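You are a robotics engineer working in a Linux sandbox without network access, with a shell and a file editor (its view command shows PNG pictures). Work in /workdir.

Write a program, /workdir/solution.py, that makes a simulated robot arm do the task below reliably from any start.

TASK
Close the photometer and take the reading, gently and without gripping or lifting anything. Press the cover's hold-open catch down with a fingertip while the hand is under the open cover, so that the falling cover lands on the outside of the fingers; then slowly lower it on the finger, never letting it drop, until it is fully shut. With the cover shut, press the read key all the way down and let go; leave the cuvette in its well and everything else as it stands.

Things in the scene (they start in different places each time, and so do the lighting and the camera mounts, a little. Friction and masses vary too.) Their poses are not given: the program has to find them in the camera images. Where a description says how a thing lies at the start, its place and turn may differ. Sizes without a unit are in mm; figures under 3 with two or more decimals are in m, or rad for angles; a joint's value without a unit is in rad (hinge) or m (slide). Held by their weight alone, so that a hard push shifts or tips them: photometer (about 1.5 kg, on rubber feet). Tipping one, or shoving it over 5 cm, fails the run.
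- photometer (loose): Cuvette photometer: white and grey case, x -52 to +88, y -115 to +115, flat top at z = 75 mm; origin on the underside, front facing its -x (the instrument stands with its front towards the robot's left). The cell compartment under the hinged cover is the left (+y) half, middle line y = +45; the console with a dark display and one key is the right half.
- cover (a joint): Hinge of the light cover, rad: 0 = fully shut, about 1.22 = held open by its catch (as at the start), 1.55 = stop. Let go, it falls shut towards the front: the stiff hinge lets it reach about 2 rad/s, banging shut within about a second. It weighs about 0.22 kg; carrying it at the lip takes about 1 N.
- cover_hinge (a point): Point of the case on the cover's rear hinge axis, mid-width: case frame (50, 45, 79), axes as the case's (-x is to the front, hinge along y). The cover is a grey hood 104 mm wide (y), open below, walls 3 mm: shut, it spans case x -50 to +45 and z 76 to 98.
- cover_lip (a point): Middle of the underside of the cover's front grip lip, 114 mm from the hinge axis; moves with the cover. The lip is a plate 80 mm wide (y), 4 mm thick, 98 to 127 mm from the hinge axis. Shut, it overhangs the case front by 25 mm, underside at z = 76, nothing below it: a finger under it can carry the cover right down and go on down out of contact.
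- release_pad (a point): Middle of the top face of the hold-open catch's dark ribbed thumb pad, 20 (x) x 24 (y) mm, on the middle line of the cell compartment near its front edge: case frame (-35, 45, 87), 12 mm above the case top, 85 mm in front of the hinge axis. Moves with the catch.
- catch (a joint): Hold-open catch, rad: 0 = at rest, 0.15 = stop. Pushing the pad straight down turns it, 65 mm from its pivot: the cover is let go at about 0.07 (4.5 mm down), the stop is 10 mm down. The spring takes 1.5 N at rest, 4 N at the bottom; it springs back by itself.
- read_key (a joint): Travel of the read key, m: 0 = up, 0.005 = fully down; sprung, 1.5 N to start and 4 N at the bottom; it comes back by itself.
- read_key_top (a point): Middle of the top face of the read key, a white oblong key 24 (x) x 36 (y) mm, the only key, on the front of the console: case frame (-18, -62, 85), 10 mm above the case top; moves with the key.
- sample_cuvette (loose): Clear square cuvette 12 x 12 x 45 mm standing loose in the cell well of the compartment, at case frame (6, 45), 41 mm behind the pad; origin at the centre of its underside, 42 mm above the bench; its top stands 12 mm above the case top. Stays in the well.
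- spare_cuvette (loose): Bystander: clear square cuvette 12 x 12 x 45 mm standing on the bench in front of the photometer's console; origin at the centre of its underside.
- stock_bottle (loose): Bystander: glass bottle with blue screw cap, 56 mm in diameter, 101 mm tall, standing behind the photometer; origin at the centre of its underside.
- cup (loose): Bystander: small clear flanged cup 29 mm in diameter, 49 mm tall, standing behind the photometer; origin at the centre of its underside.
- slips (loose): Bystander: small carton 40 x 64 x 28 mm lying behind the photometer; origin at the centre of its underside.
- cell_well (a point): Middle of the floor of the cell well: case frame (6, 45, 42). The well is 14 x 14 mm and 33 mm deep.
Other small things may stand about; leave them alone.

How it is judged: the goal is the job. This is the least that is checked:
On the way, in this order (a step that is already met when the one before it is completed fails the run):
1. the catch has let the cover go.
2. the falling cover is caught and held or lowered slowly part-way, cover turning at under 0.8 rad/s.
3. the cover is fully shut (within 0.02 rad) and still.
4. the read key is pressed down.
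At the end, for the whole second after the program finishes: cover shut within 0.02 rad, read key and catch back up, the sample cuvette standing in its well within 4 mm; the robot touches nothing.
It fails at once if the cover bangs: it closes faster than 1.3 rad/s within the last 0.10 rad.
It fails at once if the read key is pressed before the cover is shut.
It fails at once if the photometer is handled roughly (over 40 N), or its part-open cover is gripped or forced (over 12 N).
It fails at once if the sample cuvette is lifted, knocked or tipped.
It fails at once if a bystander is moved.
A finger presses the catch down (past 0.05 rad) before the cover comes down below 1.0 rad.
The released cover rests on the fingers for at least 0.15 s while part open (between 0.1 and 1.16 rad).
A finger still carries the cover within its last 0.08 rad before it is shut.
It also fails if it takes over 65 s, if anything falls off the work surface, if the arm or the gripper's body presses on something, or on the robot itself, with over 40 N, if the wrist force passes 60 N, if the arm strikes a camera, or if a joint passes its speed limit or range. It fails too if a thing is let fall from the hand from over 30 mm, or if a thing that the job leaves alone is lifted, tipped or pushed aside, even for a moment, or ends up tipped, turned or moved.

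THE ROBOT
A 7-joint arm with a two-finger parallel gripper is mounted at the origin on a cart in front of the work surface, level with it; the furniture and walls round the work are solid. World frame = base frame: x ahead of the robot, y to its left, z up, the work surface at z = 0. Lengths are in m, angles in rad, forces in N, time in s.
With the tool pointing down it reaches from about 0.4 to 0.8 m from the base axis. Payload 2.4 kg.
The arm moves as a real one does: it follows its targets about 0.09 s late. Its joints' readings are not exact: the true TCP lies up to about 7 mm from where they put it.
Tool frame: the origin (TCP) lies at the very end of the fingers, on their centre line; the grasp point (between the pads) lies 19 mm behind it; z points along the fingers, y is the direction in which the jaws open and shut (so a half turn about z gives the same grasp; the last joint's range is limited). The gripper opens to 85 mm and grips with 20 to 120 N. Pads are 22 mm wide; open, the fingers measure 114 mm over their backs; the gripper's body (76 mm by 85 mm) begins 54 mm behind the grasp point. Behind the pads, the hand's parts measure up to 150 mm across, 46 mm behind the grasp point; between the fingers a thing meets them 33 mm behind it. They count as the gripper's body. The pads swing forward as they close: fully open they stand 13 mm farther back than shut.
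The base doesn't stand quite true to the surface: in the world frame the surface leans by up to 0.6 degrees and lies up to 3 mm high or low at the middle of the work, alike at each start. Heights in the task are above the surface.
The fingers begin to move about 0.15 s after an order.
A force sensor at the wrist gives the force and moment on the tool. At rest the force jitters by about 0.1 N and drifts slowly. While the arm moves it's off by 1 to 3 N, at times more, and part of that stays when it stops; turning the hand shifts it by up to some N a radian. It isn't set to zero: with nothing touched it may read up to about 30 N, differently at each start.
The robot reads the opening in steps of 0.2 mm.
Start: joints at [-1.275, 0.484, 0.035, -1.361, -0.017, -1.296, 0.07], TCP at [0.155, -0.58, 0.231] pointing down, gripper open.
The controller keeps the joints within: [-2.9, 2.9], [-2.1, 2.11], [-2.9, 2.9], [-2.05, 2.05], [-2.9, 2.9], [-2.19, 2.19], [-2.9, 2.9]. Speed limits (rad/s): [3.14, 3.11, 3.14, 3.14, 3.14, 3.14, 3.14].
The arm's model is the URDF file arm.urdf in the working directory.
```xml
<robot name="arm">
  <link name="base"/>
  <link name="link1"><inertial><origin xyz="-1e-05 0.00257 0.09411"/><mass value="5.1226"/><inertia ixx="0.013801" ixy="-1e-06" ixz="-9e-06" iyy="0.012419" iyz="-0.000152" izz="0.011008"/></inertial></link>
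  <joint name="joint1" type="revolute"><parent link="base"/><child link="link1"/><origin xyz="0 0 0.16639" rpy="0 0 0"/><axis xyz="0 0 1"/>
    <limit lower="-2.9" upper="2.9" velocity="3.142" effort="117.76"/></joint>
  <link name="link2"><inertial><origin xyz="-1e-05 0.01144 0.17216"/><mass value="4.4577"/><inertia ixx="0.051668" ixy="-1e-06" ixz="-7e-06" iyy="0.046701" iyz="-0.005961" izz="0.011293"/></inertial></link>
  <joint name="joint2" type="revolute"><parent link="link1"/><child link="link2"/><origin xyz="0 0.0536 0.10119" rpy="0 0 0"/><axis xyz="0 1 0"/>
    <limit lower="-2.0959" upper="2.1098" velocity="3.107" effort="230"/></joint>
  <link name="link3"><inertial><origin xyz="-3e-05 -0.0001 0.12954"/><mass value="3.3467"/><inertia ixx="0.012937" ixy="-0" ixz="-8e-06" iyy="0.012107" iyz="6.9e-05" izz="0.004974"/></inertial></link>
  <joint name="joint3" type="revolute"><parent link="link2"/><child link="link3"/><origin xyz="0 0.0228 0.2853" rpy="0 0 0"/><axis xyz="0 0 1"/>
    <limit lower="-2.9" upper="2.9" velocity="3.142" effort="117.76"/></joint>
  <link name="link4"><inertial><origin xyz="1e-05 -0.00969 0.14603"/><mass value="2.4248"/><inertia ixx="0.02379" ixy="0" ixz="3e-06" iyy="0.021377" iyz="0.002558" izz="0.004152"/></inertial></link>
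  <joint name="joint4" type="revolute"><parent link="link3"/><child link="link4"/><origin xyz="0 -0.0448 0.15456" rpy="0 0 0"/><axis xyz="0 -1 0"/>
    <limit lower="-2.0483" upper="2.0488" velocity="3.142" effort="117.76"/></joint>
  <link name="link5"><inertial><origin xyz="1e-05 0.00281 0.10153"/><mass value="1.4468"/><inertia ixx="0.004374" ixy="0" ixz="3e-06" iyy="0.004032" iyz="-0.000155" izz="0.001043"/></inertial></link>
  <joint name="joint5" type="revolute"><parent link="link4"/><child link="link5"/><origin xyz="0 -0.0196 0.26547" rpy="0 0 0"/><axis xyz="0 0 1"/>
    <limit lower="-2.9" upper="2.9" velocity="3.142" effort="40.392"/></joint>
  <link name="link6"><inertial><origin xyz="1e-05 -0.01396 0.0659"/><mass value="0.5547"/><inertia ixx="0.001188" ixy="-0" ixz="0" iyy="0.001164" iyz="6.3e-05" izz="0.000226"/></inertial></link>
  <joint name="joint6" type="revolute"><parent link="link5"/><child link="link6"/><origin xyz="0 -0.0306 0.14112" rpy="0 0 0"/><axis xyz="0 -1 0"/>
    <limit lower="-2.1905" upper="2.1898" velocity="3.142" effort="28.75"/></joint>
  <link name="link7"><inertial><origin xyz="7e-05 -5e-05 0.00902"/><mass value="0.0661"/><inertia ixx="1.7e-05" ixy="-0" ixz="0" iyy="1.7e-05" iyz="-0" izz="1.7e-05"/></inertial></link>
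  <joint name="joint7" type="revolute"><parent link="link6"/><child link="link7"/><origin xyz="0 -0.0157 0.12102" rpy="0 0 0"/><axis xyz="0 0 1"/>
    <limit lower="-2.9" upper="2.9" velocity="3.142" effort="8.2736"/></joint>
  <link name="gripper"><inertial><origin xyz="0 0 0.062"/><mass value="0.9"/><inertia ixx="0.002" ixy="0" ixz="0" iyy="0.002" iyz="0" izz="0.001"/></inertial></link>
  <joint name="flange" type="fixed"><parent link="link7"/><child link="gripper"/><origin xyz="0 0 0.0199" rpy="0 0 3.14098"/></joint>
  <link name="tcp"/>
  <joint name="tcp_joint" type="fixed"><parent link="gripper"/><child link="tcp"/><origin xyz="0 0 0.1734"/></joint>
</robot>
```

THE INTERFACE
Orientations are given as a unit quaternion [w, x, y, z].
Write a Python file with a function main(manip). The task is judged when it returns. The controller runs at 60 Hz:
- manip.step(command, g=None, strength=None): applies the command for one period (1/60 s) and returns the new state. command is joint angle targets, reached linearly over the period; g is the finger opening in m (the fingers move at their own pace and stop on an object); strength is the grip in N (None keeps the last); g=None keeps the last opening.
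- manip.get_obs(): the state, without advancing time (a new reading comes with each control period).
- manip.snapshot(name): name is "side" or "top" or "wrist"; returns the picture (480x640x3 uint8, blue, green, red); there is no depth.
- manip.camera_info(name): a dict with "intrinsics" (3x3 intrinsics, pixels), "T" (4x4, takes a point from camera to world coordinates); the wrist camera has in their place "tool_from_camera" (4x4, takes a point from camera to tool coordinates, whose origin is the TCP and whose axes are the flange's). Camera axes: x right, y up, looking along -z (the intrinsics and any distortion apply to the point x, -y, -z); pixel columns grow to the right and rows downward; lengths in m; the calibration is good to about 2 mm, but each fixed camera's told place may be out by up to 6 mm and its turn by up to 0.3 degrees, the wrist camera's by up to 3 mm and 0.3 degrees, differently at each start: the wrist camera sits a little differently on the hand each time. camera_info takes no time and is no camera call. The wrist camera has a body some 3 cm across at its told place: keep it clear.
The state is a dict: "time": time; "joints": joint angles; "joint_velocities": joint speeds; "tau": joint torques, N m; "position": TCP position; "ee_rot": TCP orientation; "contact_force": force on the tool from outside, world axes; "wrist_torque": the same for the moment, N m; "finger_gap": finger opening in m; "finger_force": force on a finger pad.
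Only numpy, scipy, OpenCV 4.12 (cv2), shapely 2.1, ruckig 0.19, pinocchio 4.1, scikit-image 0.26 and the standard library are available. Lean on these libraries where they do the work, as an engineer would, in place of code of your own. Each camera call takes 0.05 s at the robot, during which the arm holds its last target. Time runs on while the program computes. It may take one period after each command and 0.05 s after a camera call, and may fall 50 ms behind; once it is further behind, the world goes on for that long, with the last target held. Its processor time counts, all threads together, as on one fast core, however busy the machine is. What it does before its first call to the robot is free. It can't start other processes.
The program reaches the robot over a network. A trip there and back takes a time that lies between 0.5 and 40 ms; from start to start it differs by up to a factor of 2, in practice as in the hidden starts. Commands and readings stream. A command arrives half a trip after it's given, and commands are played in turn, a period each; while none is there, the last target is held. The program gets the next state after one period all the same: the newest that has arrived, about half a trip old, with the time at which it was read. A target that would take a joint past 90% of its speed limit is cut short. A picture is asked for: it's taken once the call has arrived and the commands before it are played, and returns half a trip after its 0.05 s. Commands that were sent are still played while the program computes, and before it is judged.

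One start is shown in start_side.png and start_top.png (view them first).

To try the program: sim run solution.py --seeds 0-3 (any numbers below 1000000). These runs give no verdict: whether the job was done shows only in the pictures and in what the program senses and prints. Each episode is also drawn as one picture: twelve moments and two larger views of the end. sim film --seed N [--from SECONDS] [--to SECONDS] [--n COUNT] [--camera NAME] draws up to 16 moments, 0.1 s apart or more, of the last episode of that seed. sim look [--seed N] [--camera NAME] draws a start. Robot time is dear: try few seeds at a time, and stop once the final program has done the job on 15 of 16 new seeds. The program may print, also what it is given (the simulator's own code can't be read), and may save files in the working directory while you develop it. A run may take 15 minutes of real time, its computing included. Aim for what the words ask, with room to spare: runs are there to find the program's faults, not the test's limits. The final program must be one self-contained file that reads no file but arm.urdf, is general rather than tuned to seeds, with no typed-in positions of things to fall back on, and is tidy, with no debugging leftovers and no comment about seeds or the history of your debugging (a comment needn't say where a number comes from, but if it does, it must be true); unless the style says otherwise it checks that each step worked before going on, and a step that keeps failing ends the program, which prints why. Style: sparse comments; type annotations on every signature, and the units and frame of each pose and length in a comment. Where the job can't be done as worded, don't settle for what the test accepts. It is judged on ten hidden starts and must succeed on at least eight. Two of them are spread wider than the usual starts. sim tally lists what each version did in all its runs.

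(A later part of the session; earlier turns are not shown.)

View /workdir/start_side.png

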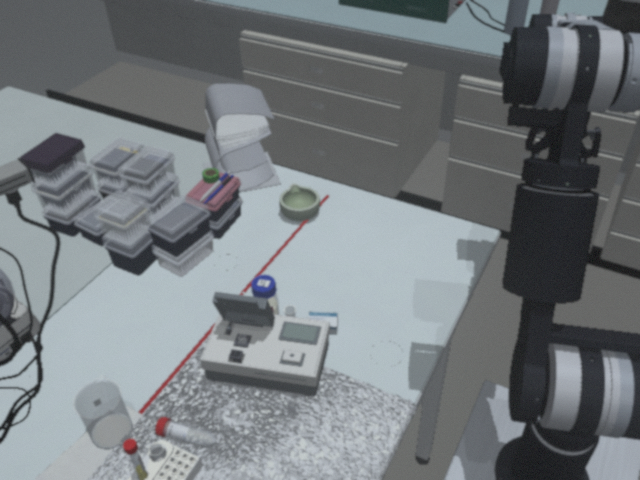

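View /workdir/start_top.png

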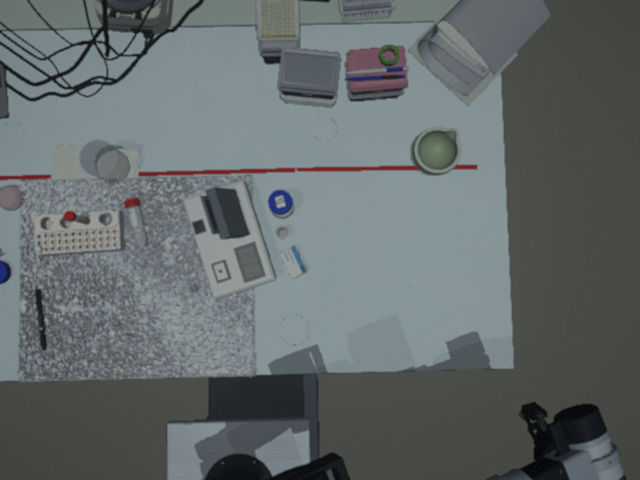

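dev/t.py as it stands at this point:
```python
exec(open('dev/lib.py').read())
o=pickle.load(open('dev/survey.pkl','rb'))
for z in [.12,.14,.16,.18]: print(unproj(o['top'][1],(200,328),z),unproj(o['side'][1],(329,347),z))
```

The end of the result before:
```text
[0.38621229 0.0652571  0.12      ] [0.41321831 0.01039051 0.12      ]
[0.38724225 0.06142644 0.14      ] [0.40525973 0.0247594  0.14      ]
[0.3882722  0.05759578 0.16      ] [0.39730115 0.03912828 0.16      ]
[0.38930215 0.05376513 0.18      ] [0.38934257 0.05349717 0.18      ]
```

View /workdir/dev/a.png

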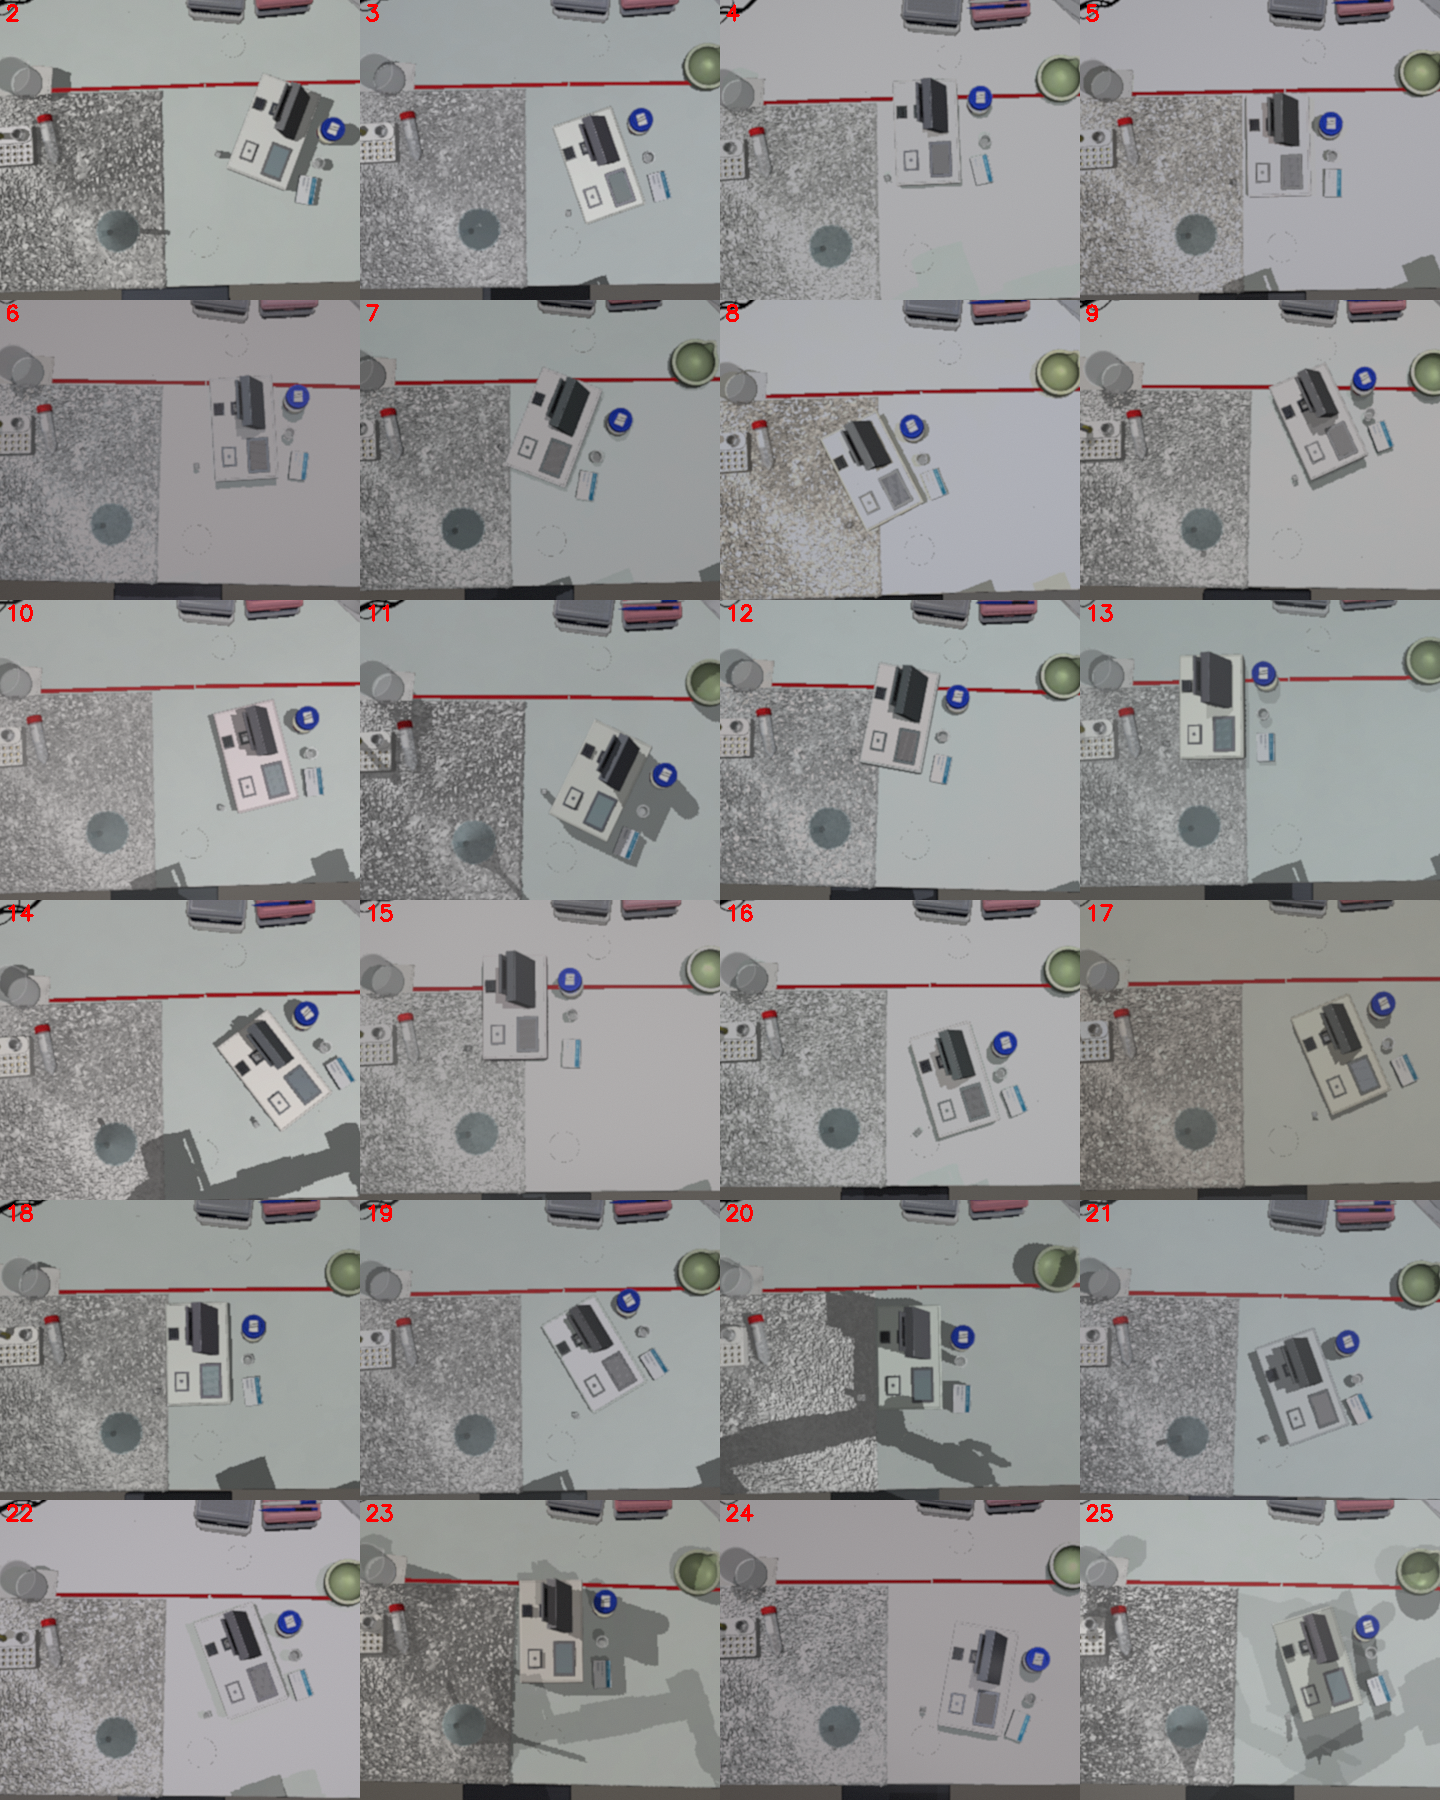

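```bash
cd /workdir; cat > dev/p1.py <<'E'
"""Release the photometer's cover, lower it on the shut fingers and press the read key.

Lengths are in m, angles in rad, forces in N and times in s. A pose is a 4x4 matrix.
Frames: world (the robot's base), case (the photometer), cover (on the hinge, with the
case's axes when shut), tool (at the TCP) and camera (x right, y down, z ahead).
"""
from collections import deque
from dataclasses import dataclass
from itertools import product
from typing import Any, Callable, Optional, Sequence

import cv2
import numpy as np
import pinocchio as pin
from scipy.ndimage import map_coordinates
from scipy.optimize import least_squares
from scipy.spatial.transform import Rotation

Array = np.ndarray
Span = tuple[float, float]


class Failure(Exception):
    """A step did not work."""


def box(x: Span, y: Span, z: Span) -> Array:
    """Corners of a box, in the unit and frame of its spans."""
    return np.array(list(product(x, y, z)))


def make_pose(position: Sequence[float], rotvec: Sequence[float] = (0, 0, 0)) -> Array:
    """Pose from a position (m) and a rotation vector (rad), both in the parent frame."""
    pose = np.eye(4)
    pose[:3, :3] = Rotation.from_rotvec(rotvec).as_matrix()
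    pose[:3, 3] = position
    return pose


def transform(pose: Array, points: Array) -> Array:
    """Take points (m) from the pose's own frame to its parent frame."""
    return points @ pose[:3, :3].T + pose[:3, 3]


# Points and shapes of the photometer: m, case frame.
HINGE = np.array([0.050, 0.045, 0.079])
PAD_TOP = np.array([-0.035, 0.045, 0.087])
KEY_TOP = np.array([-0.018, -0.062, 0.085])
PANEL_Z = 0.075
PANEL = box((-0.052, 0.088), (-0.115, 0.115), (PANEL_Z, PANEL_Z))
DISPLAY = box((0.022, 0.070), (-0.101, -0.023), (PANEL_Z, 0.077))
KEY_BEZEL = box((-0.034, -0.002), (-0.084, -0.040), (PANEL_Z, 0.076))
WELL_COLLAR = box((-0.009, 0.021), (0.030, 0.060), (PANEL_Z, 0.077))
KEY = box((-0.030, -0.006), (-0.080, -0.044), (PANEL_Z, KEY_TOP[2]))
KEY_DOT = KEY_TOP + 0.004 * np.array([[np.cos(a), np.sin(a), 0] for a in np.arange(12) * np.pi / 6])
PAD = box((-0.045, -0.025), (0.033, 0.057), (PANEL_Z, PAD_TOP[2]))
UNDER_OPEN_COVER = box((0.010, 0.060), (-0.005, 0.100), (PANEL_Z, PANEL_Z))
AROUND_OPEN_COVER = box((-0.018, 0.088), (-0.020, 0.115), (PANEL_Z, PANEL_Z))

# The hood and the lower front edge of its lip: m, cover frame.
HOOD = box((-0.100, -0.005), (-0.052, 0.052), (-0.003, 0.019))
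LIP_EDGE = np.array([-0.127, 0.0, -0.003])


def cover_pose(angle: float) -> Array:
    """Pose of the cover (m, case frame) at a hinge angle (rad)."""
    return make_pose(HINGE, (0, angle, 0))


@dataclass
class View:
    shade: Array  # logarithm of the picture's brightness
    intrinsics: Array  # px
    camera: Array  # pose of the camera: m, world frame

    def project(self, points: Array) -> Array:
        """Pixels of points (m, world frame)."""
        rays = (points - self.camera[:3, 3]) @ self.camera[:3, :3] @ self.intrinsics.T
        return rays[..., :2] / rays[..., 2:]

    def sample(self, pixels: Array) -> Array:
        """Shade at the pixels, NaN outside the picture."""
        return map_coordinates(self.shade, [pixels[..., 1], pixels[..., 0]], order=1, cval=np.nan)


def make_view(picture: Array, info: dict, tool: Array) -> View:
    """tool is the TCP's pose (m, world frame) when the picture was taken."""
    camera = np.array(info["T"]) if "T" in info else tool @ np.array(info["tool_from_camera"])
    grey = cv2.GaussianBlur(picture.mean(axis=2, dtype=np.float32), (0, 0), 0.7)
    return View(np.log(grey + 20), np.array(info["intrinsics"]), camera @ np.diag([1, -1, -1, 1]))


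def panel_template(yaw: float, cell: float) -> tuple[Array, Array]:
    """Plan of the open photometer and its mask; columns along world x, cell in m per pixel."""
    half = int(0.15 / cell)
    turn = make_pose((0, 0, 0), (0, 0, yaw))

    def paint(layers: list[tuple[Array, int]]) -> Array:
        canvas = np.zeros((2 * half + 1, 2 * half + 1), np.uint8)
        for shape, level in layers:
            corners = np.round(16 * (transform(turn, shape)[:, :2] / cell + half)).astype(np.int32)
            cv2.fillConvexPoly(canvas, cv2.convexHull(corners), level, cv2.LINE_8, 4)
        return canvas.astype(np.float32)

    darkness = paint([(DISPLAY, 45), (KEY_BEZEL, 60), (KEY, 0), (KEY_DOT, 50), (PAD, 100),
                      (UNDER_OPEN_COVER, 90)])
    mask = paint([(PANEL, 100), (AROUND_OPEN_COVER, 0), (UNDER_OPEN_COVER, 30)]) / 100
    return -cv2.GaussianBlur(darkness, (0, 0), 0.8), mask


def match_panel(view: View, centre: Array, reach: float, yaws: Array) -> tuple[Array, float]:
    """Rough pose of the case (m, world frame) and its correlation with the plan.

    The origin is sought within reach (m) of centre (m, world frame), at the centre's height.
    """
    cell = 0.0025  # m per pixel
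    steps = int(reach / cell)
    half = steps + len(panel_template(0.0, cell)[0]) // 2
    x, y = np.meshgrid(*2 * [np.arange(-half, half + 1) * cell])
    plan = view.sample(view.project(centre + np.dstack([x, y, np.full_like(x, PANEL_Z)])))
    plan = np.nan_to_num(plan - np.nanmedian(plan))
    best_pose, best_score = np.eye(4), -1.0
    for yaw in yaws:
        template, mask = panel_template(yaw, cell)
        scores = cv2.matchTemplate(plan, template, cv2.TM_CCOEFF_NORMED, mask=mask)
        _, score, _, place = cv2.minMaxLoc(np.nan_to_num(scores, posinf=0, neginf=0))
        if score > best_score:
            offset = np.append((np.array(place) - steps) * cell, 0)
            best_pose, best_score = make_pose(centre + offset, (0, 0, yaw)), score
    return best_pose, best_score


def outline(view: View, case: Array, shape: Array) -> tuple[Array, Array]:
    """Points (m, case frame) on a convex shape's silhouette and their outward image normals.

    case is the case's pose (m, world frame) and shape the corners (m, case frame).
    """
    pixels = view.project(transform(case, shape))
    hull = cv2.convexHull(pixels.astype(np.float32), returnPoints=False).ravel()
    points, normals = [], []
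    for i, j in zip(hull, np.roll(hull, -1)):
        count = int(np.linalg.norm(shape[j] - shape[i]) / 0.00205)
        along = pixels[j] - pixels[i]
        for k in range(count):
            points.append(shape[i] + (k + 0.5) / count * (shape[j] - shape[i]))
            normals.append(np.array([along[1], -along[0]]) / np.linalg.norm(along))
    return np.array(points), np.array(normals)


def find_edges(view: View, pixels: Array, normals: Array, reach: float) -> tuple[Array, Array]:
    """Sharpest dark-to-light step within reach (px) along each normal, and which were found."""
    offsets = np.arange(-reach - 0.5, reach + 0.6, 0.25)
    profiles = np.exp(view.sample(pixels[:, None] + offsets[:, None] * normals[:, None]))
    rises = np.nan_to_num((profiles[:, 4:] - profiles[:, :-4]) / profiles.mean(axis=1)[:, None])
    peak = rises.argmax(axis=1)
    found = (rises.max(axis=1) > 0.04) & (peak > 0) & (peak < rises.shape[1] - 1)
    return pixels + offsets[peak + 2, None] * normals, found


def fit_panel(view: View, guess: Array, shapes: Sequence[Array]) -> tuple[Array, float]:
    """Fit the outlines of dark shapes (m, case frame), starting at guess (m, world frame).

    Returns the case's pose (m, world frame) and the share of the outlines that lies on an edge.
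    """
    points, normals = map(np.vstack, zip(*(outline(view, guess, shape) for shape in shapes)))
    pivot = np.array([0, 0, PANEL_Z])  # m, case frame
    spread = np.array([0.01, 0.01, 0.01, 0.003, 0.003, 0.05])  # m and rad, case frame

    def moved(change: Array) -> Array:
        return guess @ make_pose(pivot + change[:3], change[3:]) @ make_pose(-pivot)

    def misfit(change: Array) -> Array:
        return ((view.project(transform(moved(change), points)) - edges) * normals).sum(1)[found]

    def residuals(change: Array) -> Array:
        return np.concatenate([misfit(change), change / spread])

    best = np.zeros(6)
    for reach in (14, 10, 6, 3, 2):
        edges, found = find_edges(view, view.project(transform(moved(best), points)), normals, reach)
        best = least_squares(residuals, best, loss="cauchy", f_scale=reach / 3, x_scale=spread).x
    return moved(best), float(np.sum(np.abs(misfit(best)) < 1.0) / len(points))
E
cat > dev/t.py <<'E'
exec(open('dev/lib.py').read());exec(open('dev/p1.py').read())
import time
np.set_printoptions(precision=4,suppress=True)
o=pickle.load(open('dev/survey.pkl','rb'))
ims=[]
for s in range(2,26):
    im=cv2.imread('dev/tops/%d.png'%s);v=make_view(im,o['top'][1],None);t=time.process_time()
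    C,sc=match_panel(v,np.array([.6,-.1,0]),.4,np.radians(np.arange(-170,-9,4)))
    print(s,C[:2,3],round(np.degrees(np.arctan2(C[1,0],C[0,0]))+90),round(sc,3),round(time.process_time()-t,2),v.project(transform(C,PAD_TOP))-90)
def draw(im,v,C,shapes):
    im=cv2.resize(im,None,fx=2,fy=2,interpolation=cv2.INTER_CUBIC)
    for sh in shapes:
        for p in v.project(transform(C,outline(v,C,sh)[0])): cv2.circle(im,tuple(np.round((p*2+.5)*16).astype(int)),16,(0,0,255),-1,cv2.LINE_AA,4)
    return im
for k in ['v0','v1','v2','v3']:
    v=make_view(o[k][0],o[k][1],tool(o[k][2]))
    C,sc=match_panel(v,o['C'][:3,3]+[.01,.01,0],.03,-1.227+np.radians(np.arange(-6,7,2)))
    C2,sh=fit_panel(v,C,[DISPLAY,KEY_BEZEL,WELL_COLLAR,KEY_DOT]);print(k,transform(C,PAD_TOP),sc,transform(C2,PAD_TOP),Rot.from_matrix(C2[:3,:3]).as_euler('xyz',True),sh)
    ims.append(draw(o[k][0],v,C2,[DISPLAY,KEY_BEZEL,WELL_COLLAR,KEY_DOT,PAD[1::2],PANEL,transform(cover_pose(1.22),HOOD)])[:640])
cv2.imwrite('dev/a.png',np.vstack(ims[:3]))
E
python3 dev/t.py
```

View /workdir/dev/a.png

```text
2 [ 0.625  -0.2625] -20 0.866 0.71 [258.1564 101.748 ]
3 [ 0.5375 -0.185 ] 20 0.907 0.71 [208.0658 152.6886]
4 [ 0.6175 -0.1125] 4 0.918 0.69 [179.6452 110.349 ]
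5 [ 0.585  -0.0975] 0 0.881 0.67 [174.002  124.0199]
6 [ 0.625 -0.195] 4 0.928 0.67 [217.6391 107.0244]
7 [ 0.6325 -0.0875] -20 0.95 0.72 [177.7222  98.1381]
8 [0.525  0.0025] 28 0.872 0.72 [119.3612 161.4745]
9 [ 0.635 -0.185] 24 0.836 0.73 [207.3978 109.5404]
10 [ 0.56  -0.225] 16 0.845 0.74 [227.6595 140.8553]
11 [ 0.52 -0.19] -24 0.893 0.73 [226.419  149.2627]
12 [ 0.6525 -0.0575] -12 0.883 0.7 [160.6415  90.3605]
13 [0.6725 0.0525] 0 0.874 0.66 [105.6362  84.015 ]
14 [ 0.5225 -0.2675] 36 0.915 0.68 [243.2532 166.4105]
15 [0.6725 0.    ] 0 0.904 0.69 [129.7091  84.0737]
16 [ 0.5075 -0.1775] 16 0.905 0.69 [205.5505 165.0266]
17 [ 0.5625 -0.2325] 24 0.898 0.68 [229.1659 142.8079]
18 [ 0.5675 -0.095 ] 0 0.829 0.69 [172.7632 132.0373]
19 [ 0.56   -0.1775] 32 0.906 0.69 [202.199  147.2326]
20 [ 0.56   -0.0775] 0 0.625 0.67 [164.6433 135.4594]
21 [ 0.49 -0.15] 20 0.801 0.65 [191.6825 174.6311]
22 [ 0.5475 -0.19  ] 20 0.928 0.67 [210.4064 148.083 ]
23 [ 0.62   -0.0825] 0 0.862 0.69 [167.2684 108.0152]
24 [ 0.52   -0.2275] -8 0.907 0.69 [236.9556 152.0166]
25 [ 0.5425 -0.1825] 16 0.731 0.69 [207.9641 148.863 ]
v0 [ 0.63   -0.1701  0.087 ] 0.6424742937088013 [ 0.6303 -0.1698  0.0944] [  1.8605  -0.5936 -69.9027] 0.8244274809160306
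v1 [ 0.6325 -0.1701  0.087 ] 0.8503953814506531 [ 0.6309 -0.168   0.0911] [  0.9005   0.0088 -69.7676] 0.9656488549618321
v2 [ 0.6325 -0.1701  0.087 ] 0.7796207070350647 [ 0.6306 -0.1673  0.0898] [  0.7821   0.1892 -69.6152] 0.8664122137404581
v3 [ 0.6317 -0.1737  0.087 ] 0.6645179986953735 [ 0.6305 -0.1677  0.0902] [  0.6504   0.3482 -69.8067] 0.7519083969465649
```

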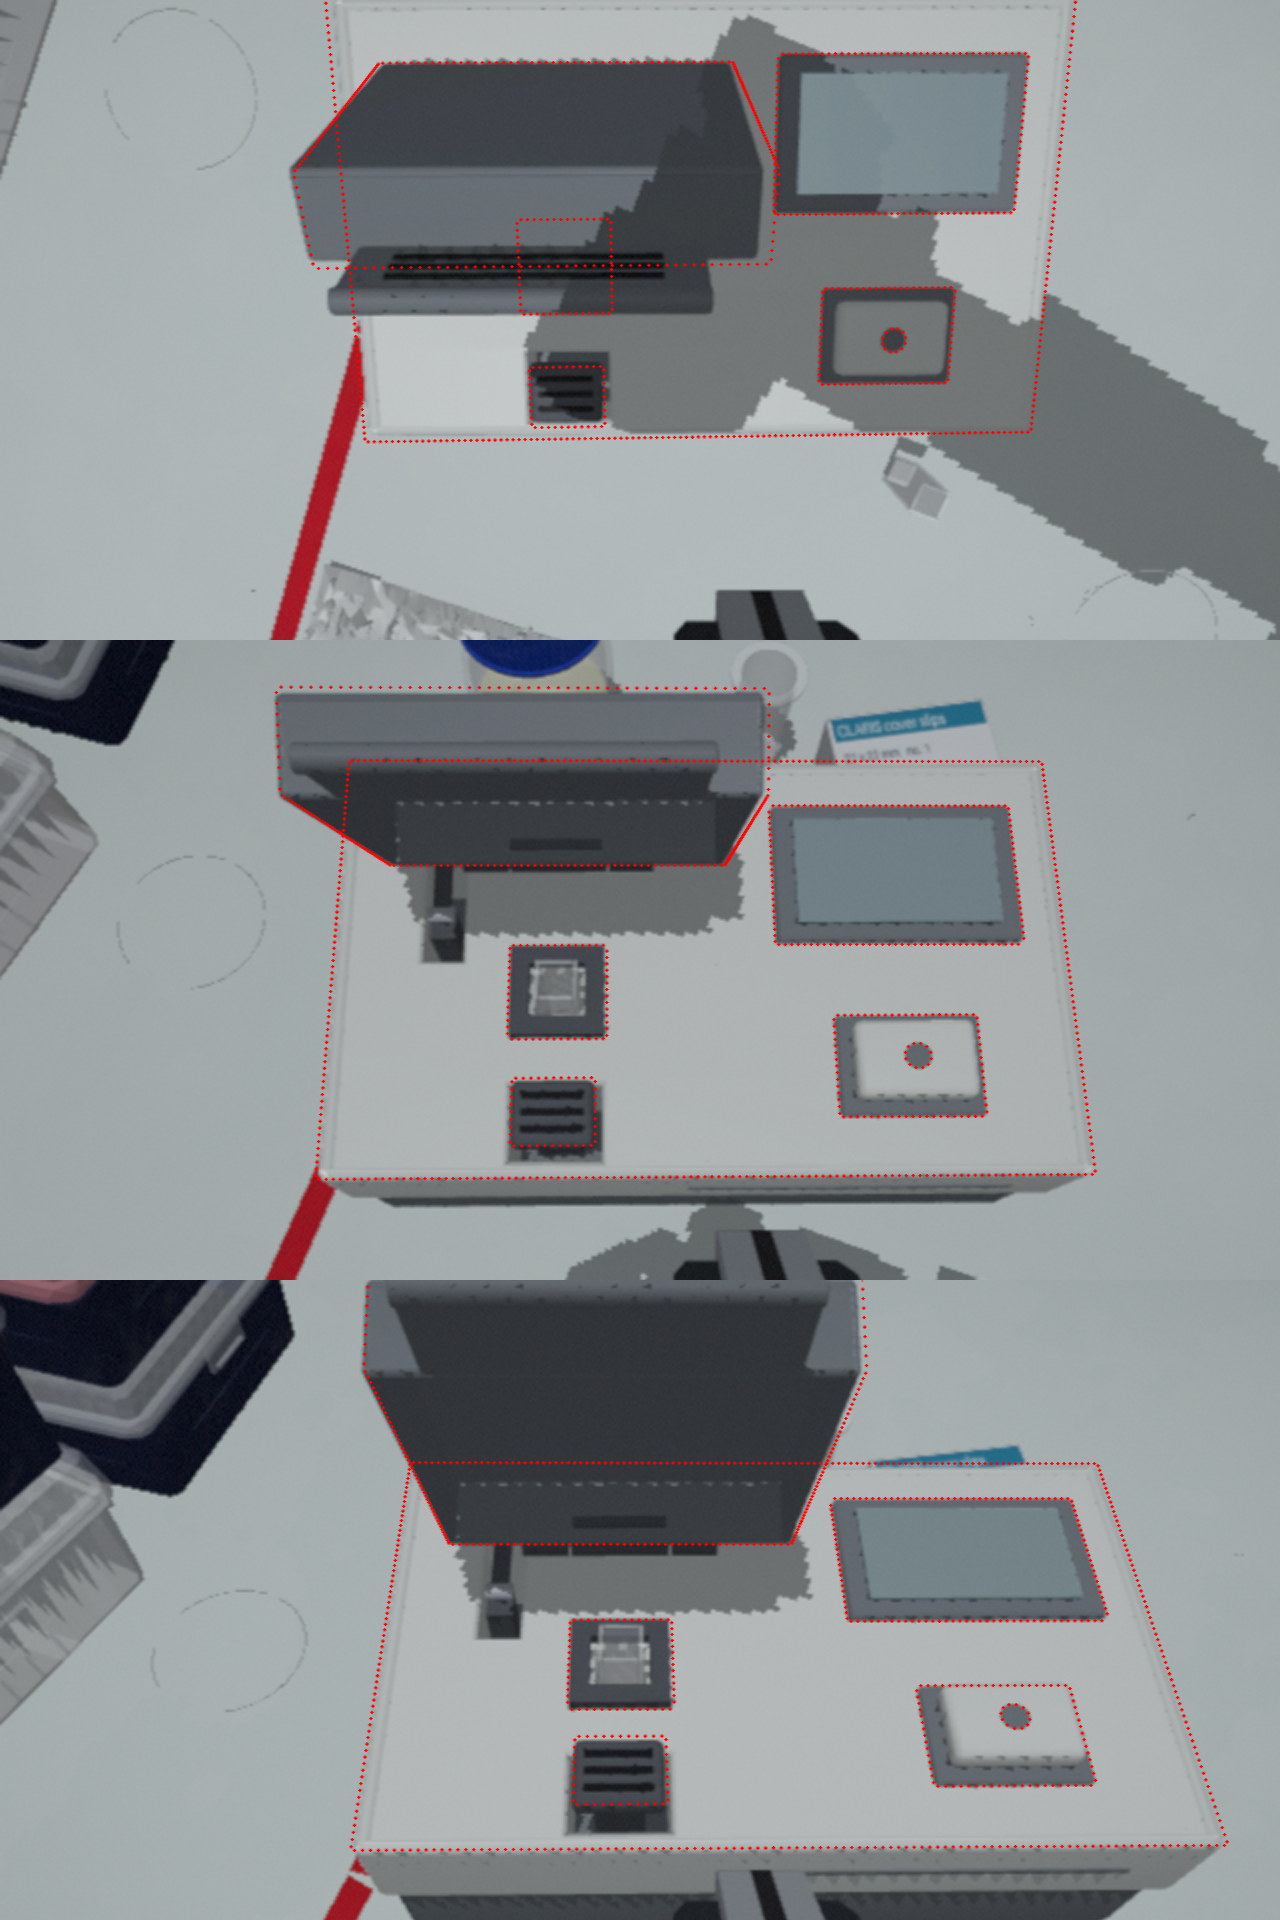

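```bash
cd /workdir; python3 - <<'E'
s=open('dev/p1.py').read()
s=s.replace('''        return np.concatenate([misfit(change), change / spread])
''','''        error = misfit(change)
        return np.concatenate([error / np.hypot(1, 2 * error / reach), change / spread])
''').replace('loss="cauchy", f_scale=reach / 3, x_scale=spread','x_scale=spread, max_nfev=20')
open('dev/p1.py','w').write(s)
E
cat > dev/p2.py <<'E'


RATE = 60  # Hz
JOINT_LIMITS = np.array([2.9, 2.1, 2.9, 2.05, 2.9, 2.19, 2.9]) - 0.05  # rad, either way
MAX_JOINT_SPEED = 2.0  # rad/s

# Places on the shut fingers: m, tool frame. The camera's side (+x) is kept uppermost.
PRESSING_EDGE = np.array([-0.011, 0.0, 0.0])
CARRYING_SPOT = np.array([0.011, 0.0, -0.022])


def hand_pose(point: Array, tilt: float, spot: Array = PRESSING_EDGE) -> Array:
    """Tool pose (m, case frame) that puts spot (m, tool frame) on point (m, case frame).

    The fingers point to the back of the case, tilt (rad) below the horizontal.
    """
    cos, sin = np.cos(tilt), np.sin(tilt)
    pose = np.eye(4)
    pose[:3, :3] = [[sin, 0, cos], [0, -1, 0], [cos, 0, -sin]]
    pose[:3, 3] = point - pose[:3, :3] @ spot
    return pose


def eased(duration: float) -> Array:
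    """Smooth progress from 0 to 1, one value per control period of the duration (s)."""
    return (1 - np.cos(np.linspace(0, np.pi, round(duration * RATE) + 1)[1:])) / 2


class Kinematics:
    def __init__(self) -> None:
        self.model = pin.buildModelFromUrdf("arm.urdf")
        self.data = self.model.createData()
        self.tcp = self.model.getFrameId("tcp")

    def forward(self, joints: Array) -> Array:
        """Tool pose (m, world frame)."""
        pin.framesForwardKinematics(self.model, self.data, joints)
        return self.data.oMf[self.tcp].homogeneous.copy()

    def error(self, joints: Array, goal: Array) -> Array:
        """Shift (m) and turn (rad) from the tool to goal, all in the world frame."""
        pose = self.forward(joints)
        return np.append(goal[:3, 3] - pose[:3, 3], pin.log3(goal[:3, :3] @ pose[:3, :3].T))

    def nearest(self, goal: Array, joints: Array) -> Array:
        """Joint angles near the given ones that reach goal (m, world frame)."""
        for _ in range(50):
            error = self.error(joints, goal)
            if np.linalg.norm(error) < 1e-6:
                return joints
            jacobian = pin.computeFrameJacobian(self.model, self.data, joints, self.tcp,
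                                                pin.LOCAL_WORLD_ALIGNED)
            freedom = np.clip((JOINT_LIMITS - np.abs(joints)) / 0.2, 0.01, 1)
            weighted = jacobian * freedom
            step = weighted.T @ np.linalg.solve(weighted @ jacobian.T + 1e-6 * np.eye(6), error)
            joints = np.clip(joints + step, -JOINT_LIMITS, JOINT_LIMITS)
        raise Failure("the arm cannot reach the pose it needs")

    def elbow_up(self, goal: Array) -> Array:
        """Joint angles with the elbow high that reach goal (m, world frame)."""
        posture = np.array([np.arctan2(goal[1, 3], goal[0, 3]), 0.4, 0, -1.5, -0.7, -1.0, 1.5])
        weights = np.array([0, 0, 0.01, 0, 0.004, 0.004, 0.005])

        def residuals(joints: Array) -> Array:
            return np.append(self.error(joints, goal), weights * (joints - posture))

        bounds = (0.15 - JOINT_LIMITS, JOINT_LIMITS - 0.15)
        return self.nearest(goal, least_squares(residuals, posture, bounds=bounds).x)


class Arm:
    def __init__(self, manip: Any) -> None:
        self.kinematics = Kinematics()
        self.manip = manip
        self.state = manip.get_obs()
        self.target = np.array(self.state["joints"])
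        self.forces = deque([self.state["contact_force"]], maxlen=RATE)

    def step(self, joints: Array) -> None:
        if np.abs(joints - self.target).max() * RATE > MAX_JOINT_SPEED:
            raise Failure("the path would turn a joint too fast")
        self.target = joints
        self.state = self.manip.step(joints, g=0.0, strength=20)
        self.forces.append(self.state["contact_force"])

    def hold(self, duration: float) -> None:
        for _ in range(round(duration * RATE)):
            self.step(self.target)

    def force(self, periods: int = 3) -> Array:
        """Mean of the latest wrist force readings (N, world axes)."""
        return np.mean(list(self.forces)[-periods:], axis=0)

    def resting_force(self) -> Array:
        """Wrist force (N, world axes) once the arm has settled."""
        self.hold(0.6)
        return self.force(15)

    def pose(self) -> Array:
        """Measured tool pose (m, world frame)."""
        return self.kinematics.forward(np.array(self.state["joints"]))

    def track(self, goal: Array) -> None:
        """Command the tool pose goal (m, world frame) for one period."""
        self.step(self.kinematics.nearest(goal, self.target))

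    def swing(self, goal: Array) -> None:
        """Move in joint space to the tool pose goal (m, world frame)."""
        start = self.target
        change = self.kinematics.elbow_up(goal) - start
        for share in eased(1.0 + np.abs(change).max()):
            self.step(start + share * change)

    def move(self, goal: Array, duration: float, force_limit: float = 12.0) -> None:
        """Move in a straight line to the tool pose goal (m, world frame)."""
        start, rest = self.kinematics.forward(self.target), self.force()
        error = self.kinematics.error(self.target, goal)
        for share in eased(duration):
            pose = start.copy()
            pose[:3, 3] += share * error[:3]
            pose[:3, :3] = pin.exp3(share * error[3:]) @ start[:3, :3]
            self.track(pose)
            if np.linalg.norm(self.force() - rest) > force_limit:
                raise Failure("the hand met something unexpected")

    def look(self, camera: str) -> View:
        self.hold(0.4)
        return make_view(self.manip.snapshot(camera), self.manip.camera_info(camera), self.pose())
E
cat > dev/wrap.py <<'E'

_main=main
def main(manip):
    import pickle
    class P:
        log=[];pics=[]
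        def step(s,q,g=None,strength=None):
            o=manip.step(q,g,strength);s.log.append((np.array(q),o));return o
        def get_obs(s): return manip.get_obs()
        def camera_info(s,n): return manip.camera_info(n)
        def snapshot(s,n):
            im=manip.snapshot(n);s.pics.append((im,manip.camera_info(n),manip.get_obs()));return im
    p=P();name='dev/logs/%d.pkl'%int(abs(manip.camera_info('top')['T'][0][3])*1e6);print(name)
    try:_main(p)
    finally:pickle.dump((p.log,p.pics),open(name,'wb'))
E
cat > dev/x.py <<'E'
def main(manip):
    arm=Arm(manip)
    case,sc=match_panel(arm.look('top'),np.array([.6,-.1,0]),.4,np.radians(np.arange(-170,-9,4)))
    t=np.radians(45)
    arm.move(make_pose((0,0,.1))@arm.pose(),1)
    arm.swing(case@hand_pose(np.array([-.1,.01,.3]),np.radians(55)))
    arm.move(case@hand_pose(np.array([-.1,.01,.18]),np.radians(55)),1.2)
    v=arm.look('wrist');yaw=np.arctan2(case[1,0],case[0,0])
    case,sc=match_panel(v,case[:3,3],.04,yaw+np.radians(np.arange(-8,9,2)))
    S=[DISPLAY,KEY_BEZEL,WELL_COLLAR,KEY_DOT]
    case,sh=fit_panel(v,case,S);print(sc,sh,transform(case,PAD_TOP))
    arm.move(case@hand_pose(np.array([-.08,.01,.13]),t),1.2)
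    case,sh=fit_panel(arm.look('wrist'),case,S);print(sh,transform(case,PAD_TOP))
    arm.move(case@hand_pose(PAD_TOP+[0,0,.01],t),1.5)
    f0=arm.resting_force()
    for z in np.arange(.01,-.016,-.005/60):
        arm.track(case@hand_pose(PAD_TOP+[0,0,z],t))
        if (arm.force()-f0)[2]>6:break
    print(z,arm.state['time']);arm.hold(2);arm.look('wrist')
    carry=lambda a:case@hand_pose(transform(cover_pose(a),LIP_EDGE),t+(.5-a)*.4,CARRYING_SPOT)
    arm.move(carry(.5),2.5);arm.look('wrist');arm.hold(.5)
    for s in eased(5): arm.track(carry(.5-.6*s))
    arm.hold(1);arm.look('wrist')
    arm.move(case@make_pose((-.035,0,0))@np.linalg.inv(case)@carry(-.1),1)
    arm.move(case@make_pose((-.035,0,.09))@np.linalg.inv(case)@carry(-.1),1)
    arm.look('wrist')
    t=np.radians(65)
    arm.move(case@hand_pose(np.array([-.075,-.04,.17]),t),1.5);arm.look('wrist')
    arm.move(case@hand_pose(KEY_TOP+[0,0,.01],t),1.5)
    f0=arm.resting_force()
    for z in np.arange(.01,-.012,-.005/60):
        arm.track(case@hand_pose(KEY_TOP+[0,0,z],t))
        if (arm.force()-f0)[2]>6:break
    print(z,arm.state['time']);arm.look('wrist')
    arm.move(case@hand_pose(KEY_TOP+[0,0,.05],t),1.5,40);arm.hold(.5)
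E
cat > dev/t.py <<'E'
exec(open('dev/p1.py').read());exec(open('dev/p2.py').read())
np.set_printoptions(precision=2,suppress=True,linewidth=200)
class Fake:
    def __init__(s): s.q=np.array([-1.275, 0.484, 0.035, -1.361, -0.017, -1.296, 0.07]);s.L=[]
    def get_obs(s): return dict(joints=s.q,contact_force=np.zeros(3))
    def step(s,q,g,strength): s.q=q;s.L.append(q);return s.get_obs()
r=np.radians
for x,y,yaw in product([.44,.58,.74],[-.35,.12],[-40,0,30,55]):
    m=Fake();arm=Arm(m);case=make_pose((x,y,0),(0,0,r(yaw-90)));st=''
    try:
        arm.move(make_pose((0,0,.1))@arm.pose(),1)
        arm.swing(case@hand_pose(np.array([-.1,.01,.3]),r(55)));n=len(m.L)
        for p,t in [((-.1,.01,.18),55),((-.08,.01,.13),45),(PAD_TOP,45),((-.085,.045,.035),58),((-.12,.045,.035),58),((-.12,.045,.13),58),((-.075,-.04,.17),65),(KEY_TOP,65)]:
            arm.move(case@hand_pose(np.array(p),r(t)),1.2)
    except Failure as e: st=str(e)+str(p)
    L=np.array(m.L);print(x,y,yaw,L[n:].min(0),L[n:].max(0),round(np.abs(np.diff(L[n:],axis=0)).max()*60,2),round(min(arm.kinematics.forward(q)[2,3] for q in L[60:n]),2),st)
E
python3 dev/t.py; mkdir -p dev/logs; cat dev/p1.py dev/p2.py dev/x.py dev/wrap.py > dev/trial.py; sim run dev/trial.py --seeds 0; python3 -c "import matplotlib"
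```

```text
0.44 -0.35 -40 [-0.26  0.5  -0.12 -1.81 -0.63 -1.64  2.11] [-0.1   0.89 -0.01 -1.23 -0.39 -0.98  2.33] 0.42 0.3 
0.44 -0.35 0 [-0.11  0.17 -0.49 -2.   -0.94 -1.17  1.4 ] [ 0.3   0.7  -0.01 -1.82 -0.33 -0.5   2.2 ] 0.68 0.31 
0.44 -0.35 30 [ 0.71  0.64 -1.52 -2.    0.47 -0.72 -0.11] [ 0.89  0.9  -1.32 -1.86  1.05 -0.49  0.34] 1.53 0.23 the arm cannot reach the pose it needs(-0.08, 0.01, 0.13)
0.44 -0.35 55 [ 0.54  0.74 -1.73 -2.    1.19 -1.   -1.  ] [ 0.59  0.75 -1.58 -1.88  1.31 -0.86 -0.86] 0.38 0.2 the arm cannot reach the pose it needs(-0.1, 0.01, 0.18)
0.44 0.12 -40 [ 0.63  0.7  -0.41 -1.61 -0.05 -2.03  2.61] [ 0.85  1.07 -0.31 -0.86  0.1  -1.28  2.69] 0.46 0.3 
0.44 0.12 0 [ 0.73  0.4  -0.14 -1.98 -0.52 -1.71  2.35] [ 0.85  0.81 -0.03 -1.37 -0.31 -1.02  2.53] 0.4 0.3 
0.44 0.12 30 [ 0.85  0.22 -1.07 -2.   -0.81 -1.45  1.29] [ 1.47  0.85  0.03 -1.75  0.43 -0.72  2.45] 1.23 0.31 
0.44 0.12 55 [ 1.87  0.51 -1.49 -2.   -0.12 -1.04  0.73] [ 2.06  1.41 -1.19 -1.86  0.97 -0.71  1.49] 1.36 0.27 the arm cannot reach the pose it needs(-0.08, 0.01, 0.13)
0.58 -0.35 -40 [-0.2   0.79 -0.11 -1.36 -0.59 -1.95  1.97] [-0.1   1.24  0.02 -0.45 -0.34 -1.19  2.18] 0.74 0.31 
0.58 -0.35 0 [-0.32  0.47 -0.16 -1.73 -0.9  -1.27  1.65] [ 0.04  0.83  0.03 -1.41 -0.54 -0.76  2.07] 0.31 0.3 
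0.58 -0.35 30 [-0.47  0.18 -0.69 -2.   -1.24 -0.84  1.04] [ 0.34  0.81  0.05 -1.8  -0.49 -0.18  2.13] 1.04 0.31 
0.58 -0.35 55 [-0.17  0.1  -0.52 -2.   -0.19 -0.6  -0.34] [ 0.05  0.42 -0.23 -1.85  0.6  -0.05  0.37] 1.95 0.31 the path would turn a joint too fast(-0.08, 0.01, 0.13)
seed 0: ran (39.81 s, 0.84 s of it while the program computed)
  peaks (forces smoothed over 0.04 s; joint_speed as a share of its limit): {'wrist_N': 9.85, 'joint_speed': 0.29}
  printed:
    dev/logs/454251.pkl
    0.8289488554000854 0.9465648854961832 [ 0.63139151 -0.16828511  0.08970021]
    0.8435114503816794 [ 0.63065369 -0.16755384  0.08985118]
    -0.008499999999999888 13.9583
    -0.005499999999999906 36.0
seed 0 drawn, picture: /workdir/pics/film_4_0.png
1 run
Traceback (most recent call last):
  File "/workdir/dev/t.py", line 16, in <module>
    L=np.array(m.L);print(x,y,yaw,L[n:].min(0),L[n:].max(0),round(np.abs(np.diff(L[n:],axis=0)).max()*60,2),round(min(arm.kinematics.forward(q)[2,3] for q in L[60:n]),2),st)
                                  ~~~~~~~~~^^^
ValueError: zero-size array to reduction operation minimum which has no identity
Traceback (most recent call last):
  File "<string>", line 1, in <module>
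    import matplotlib
ModuleNotFoundError: No module named 'matplotlib'
```

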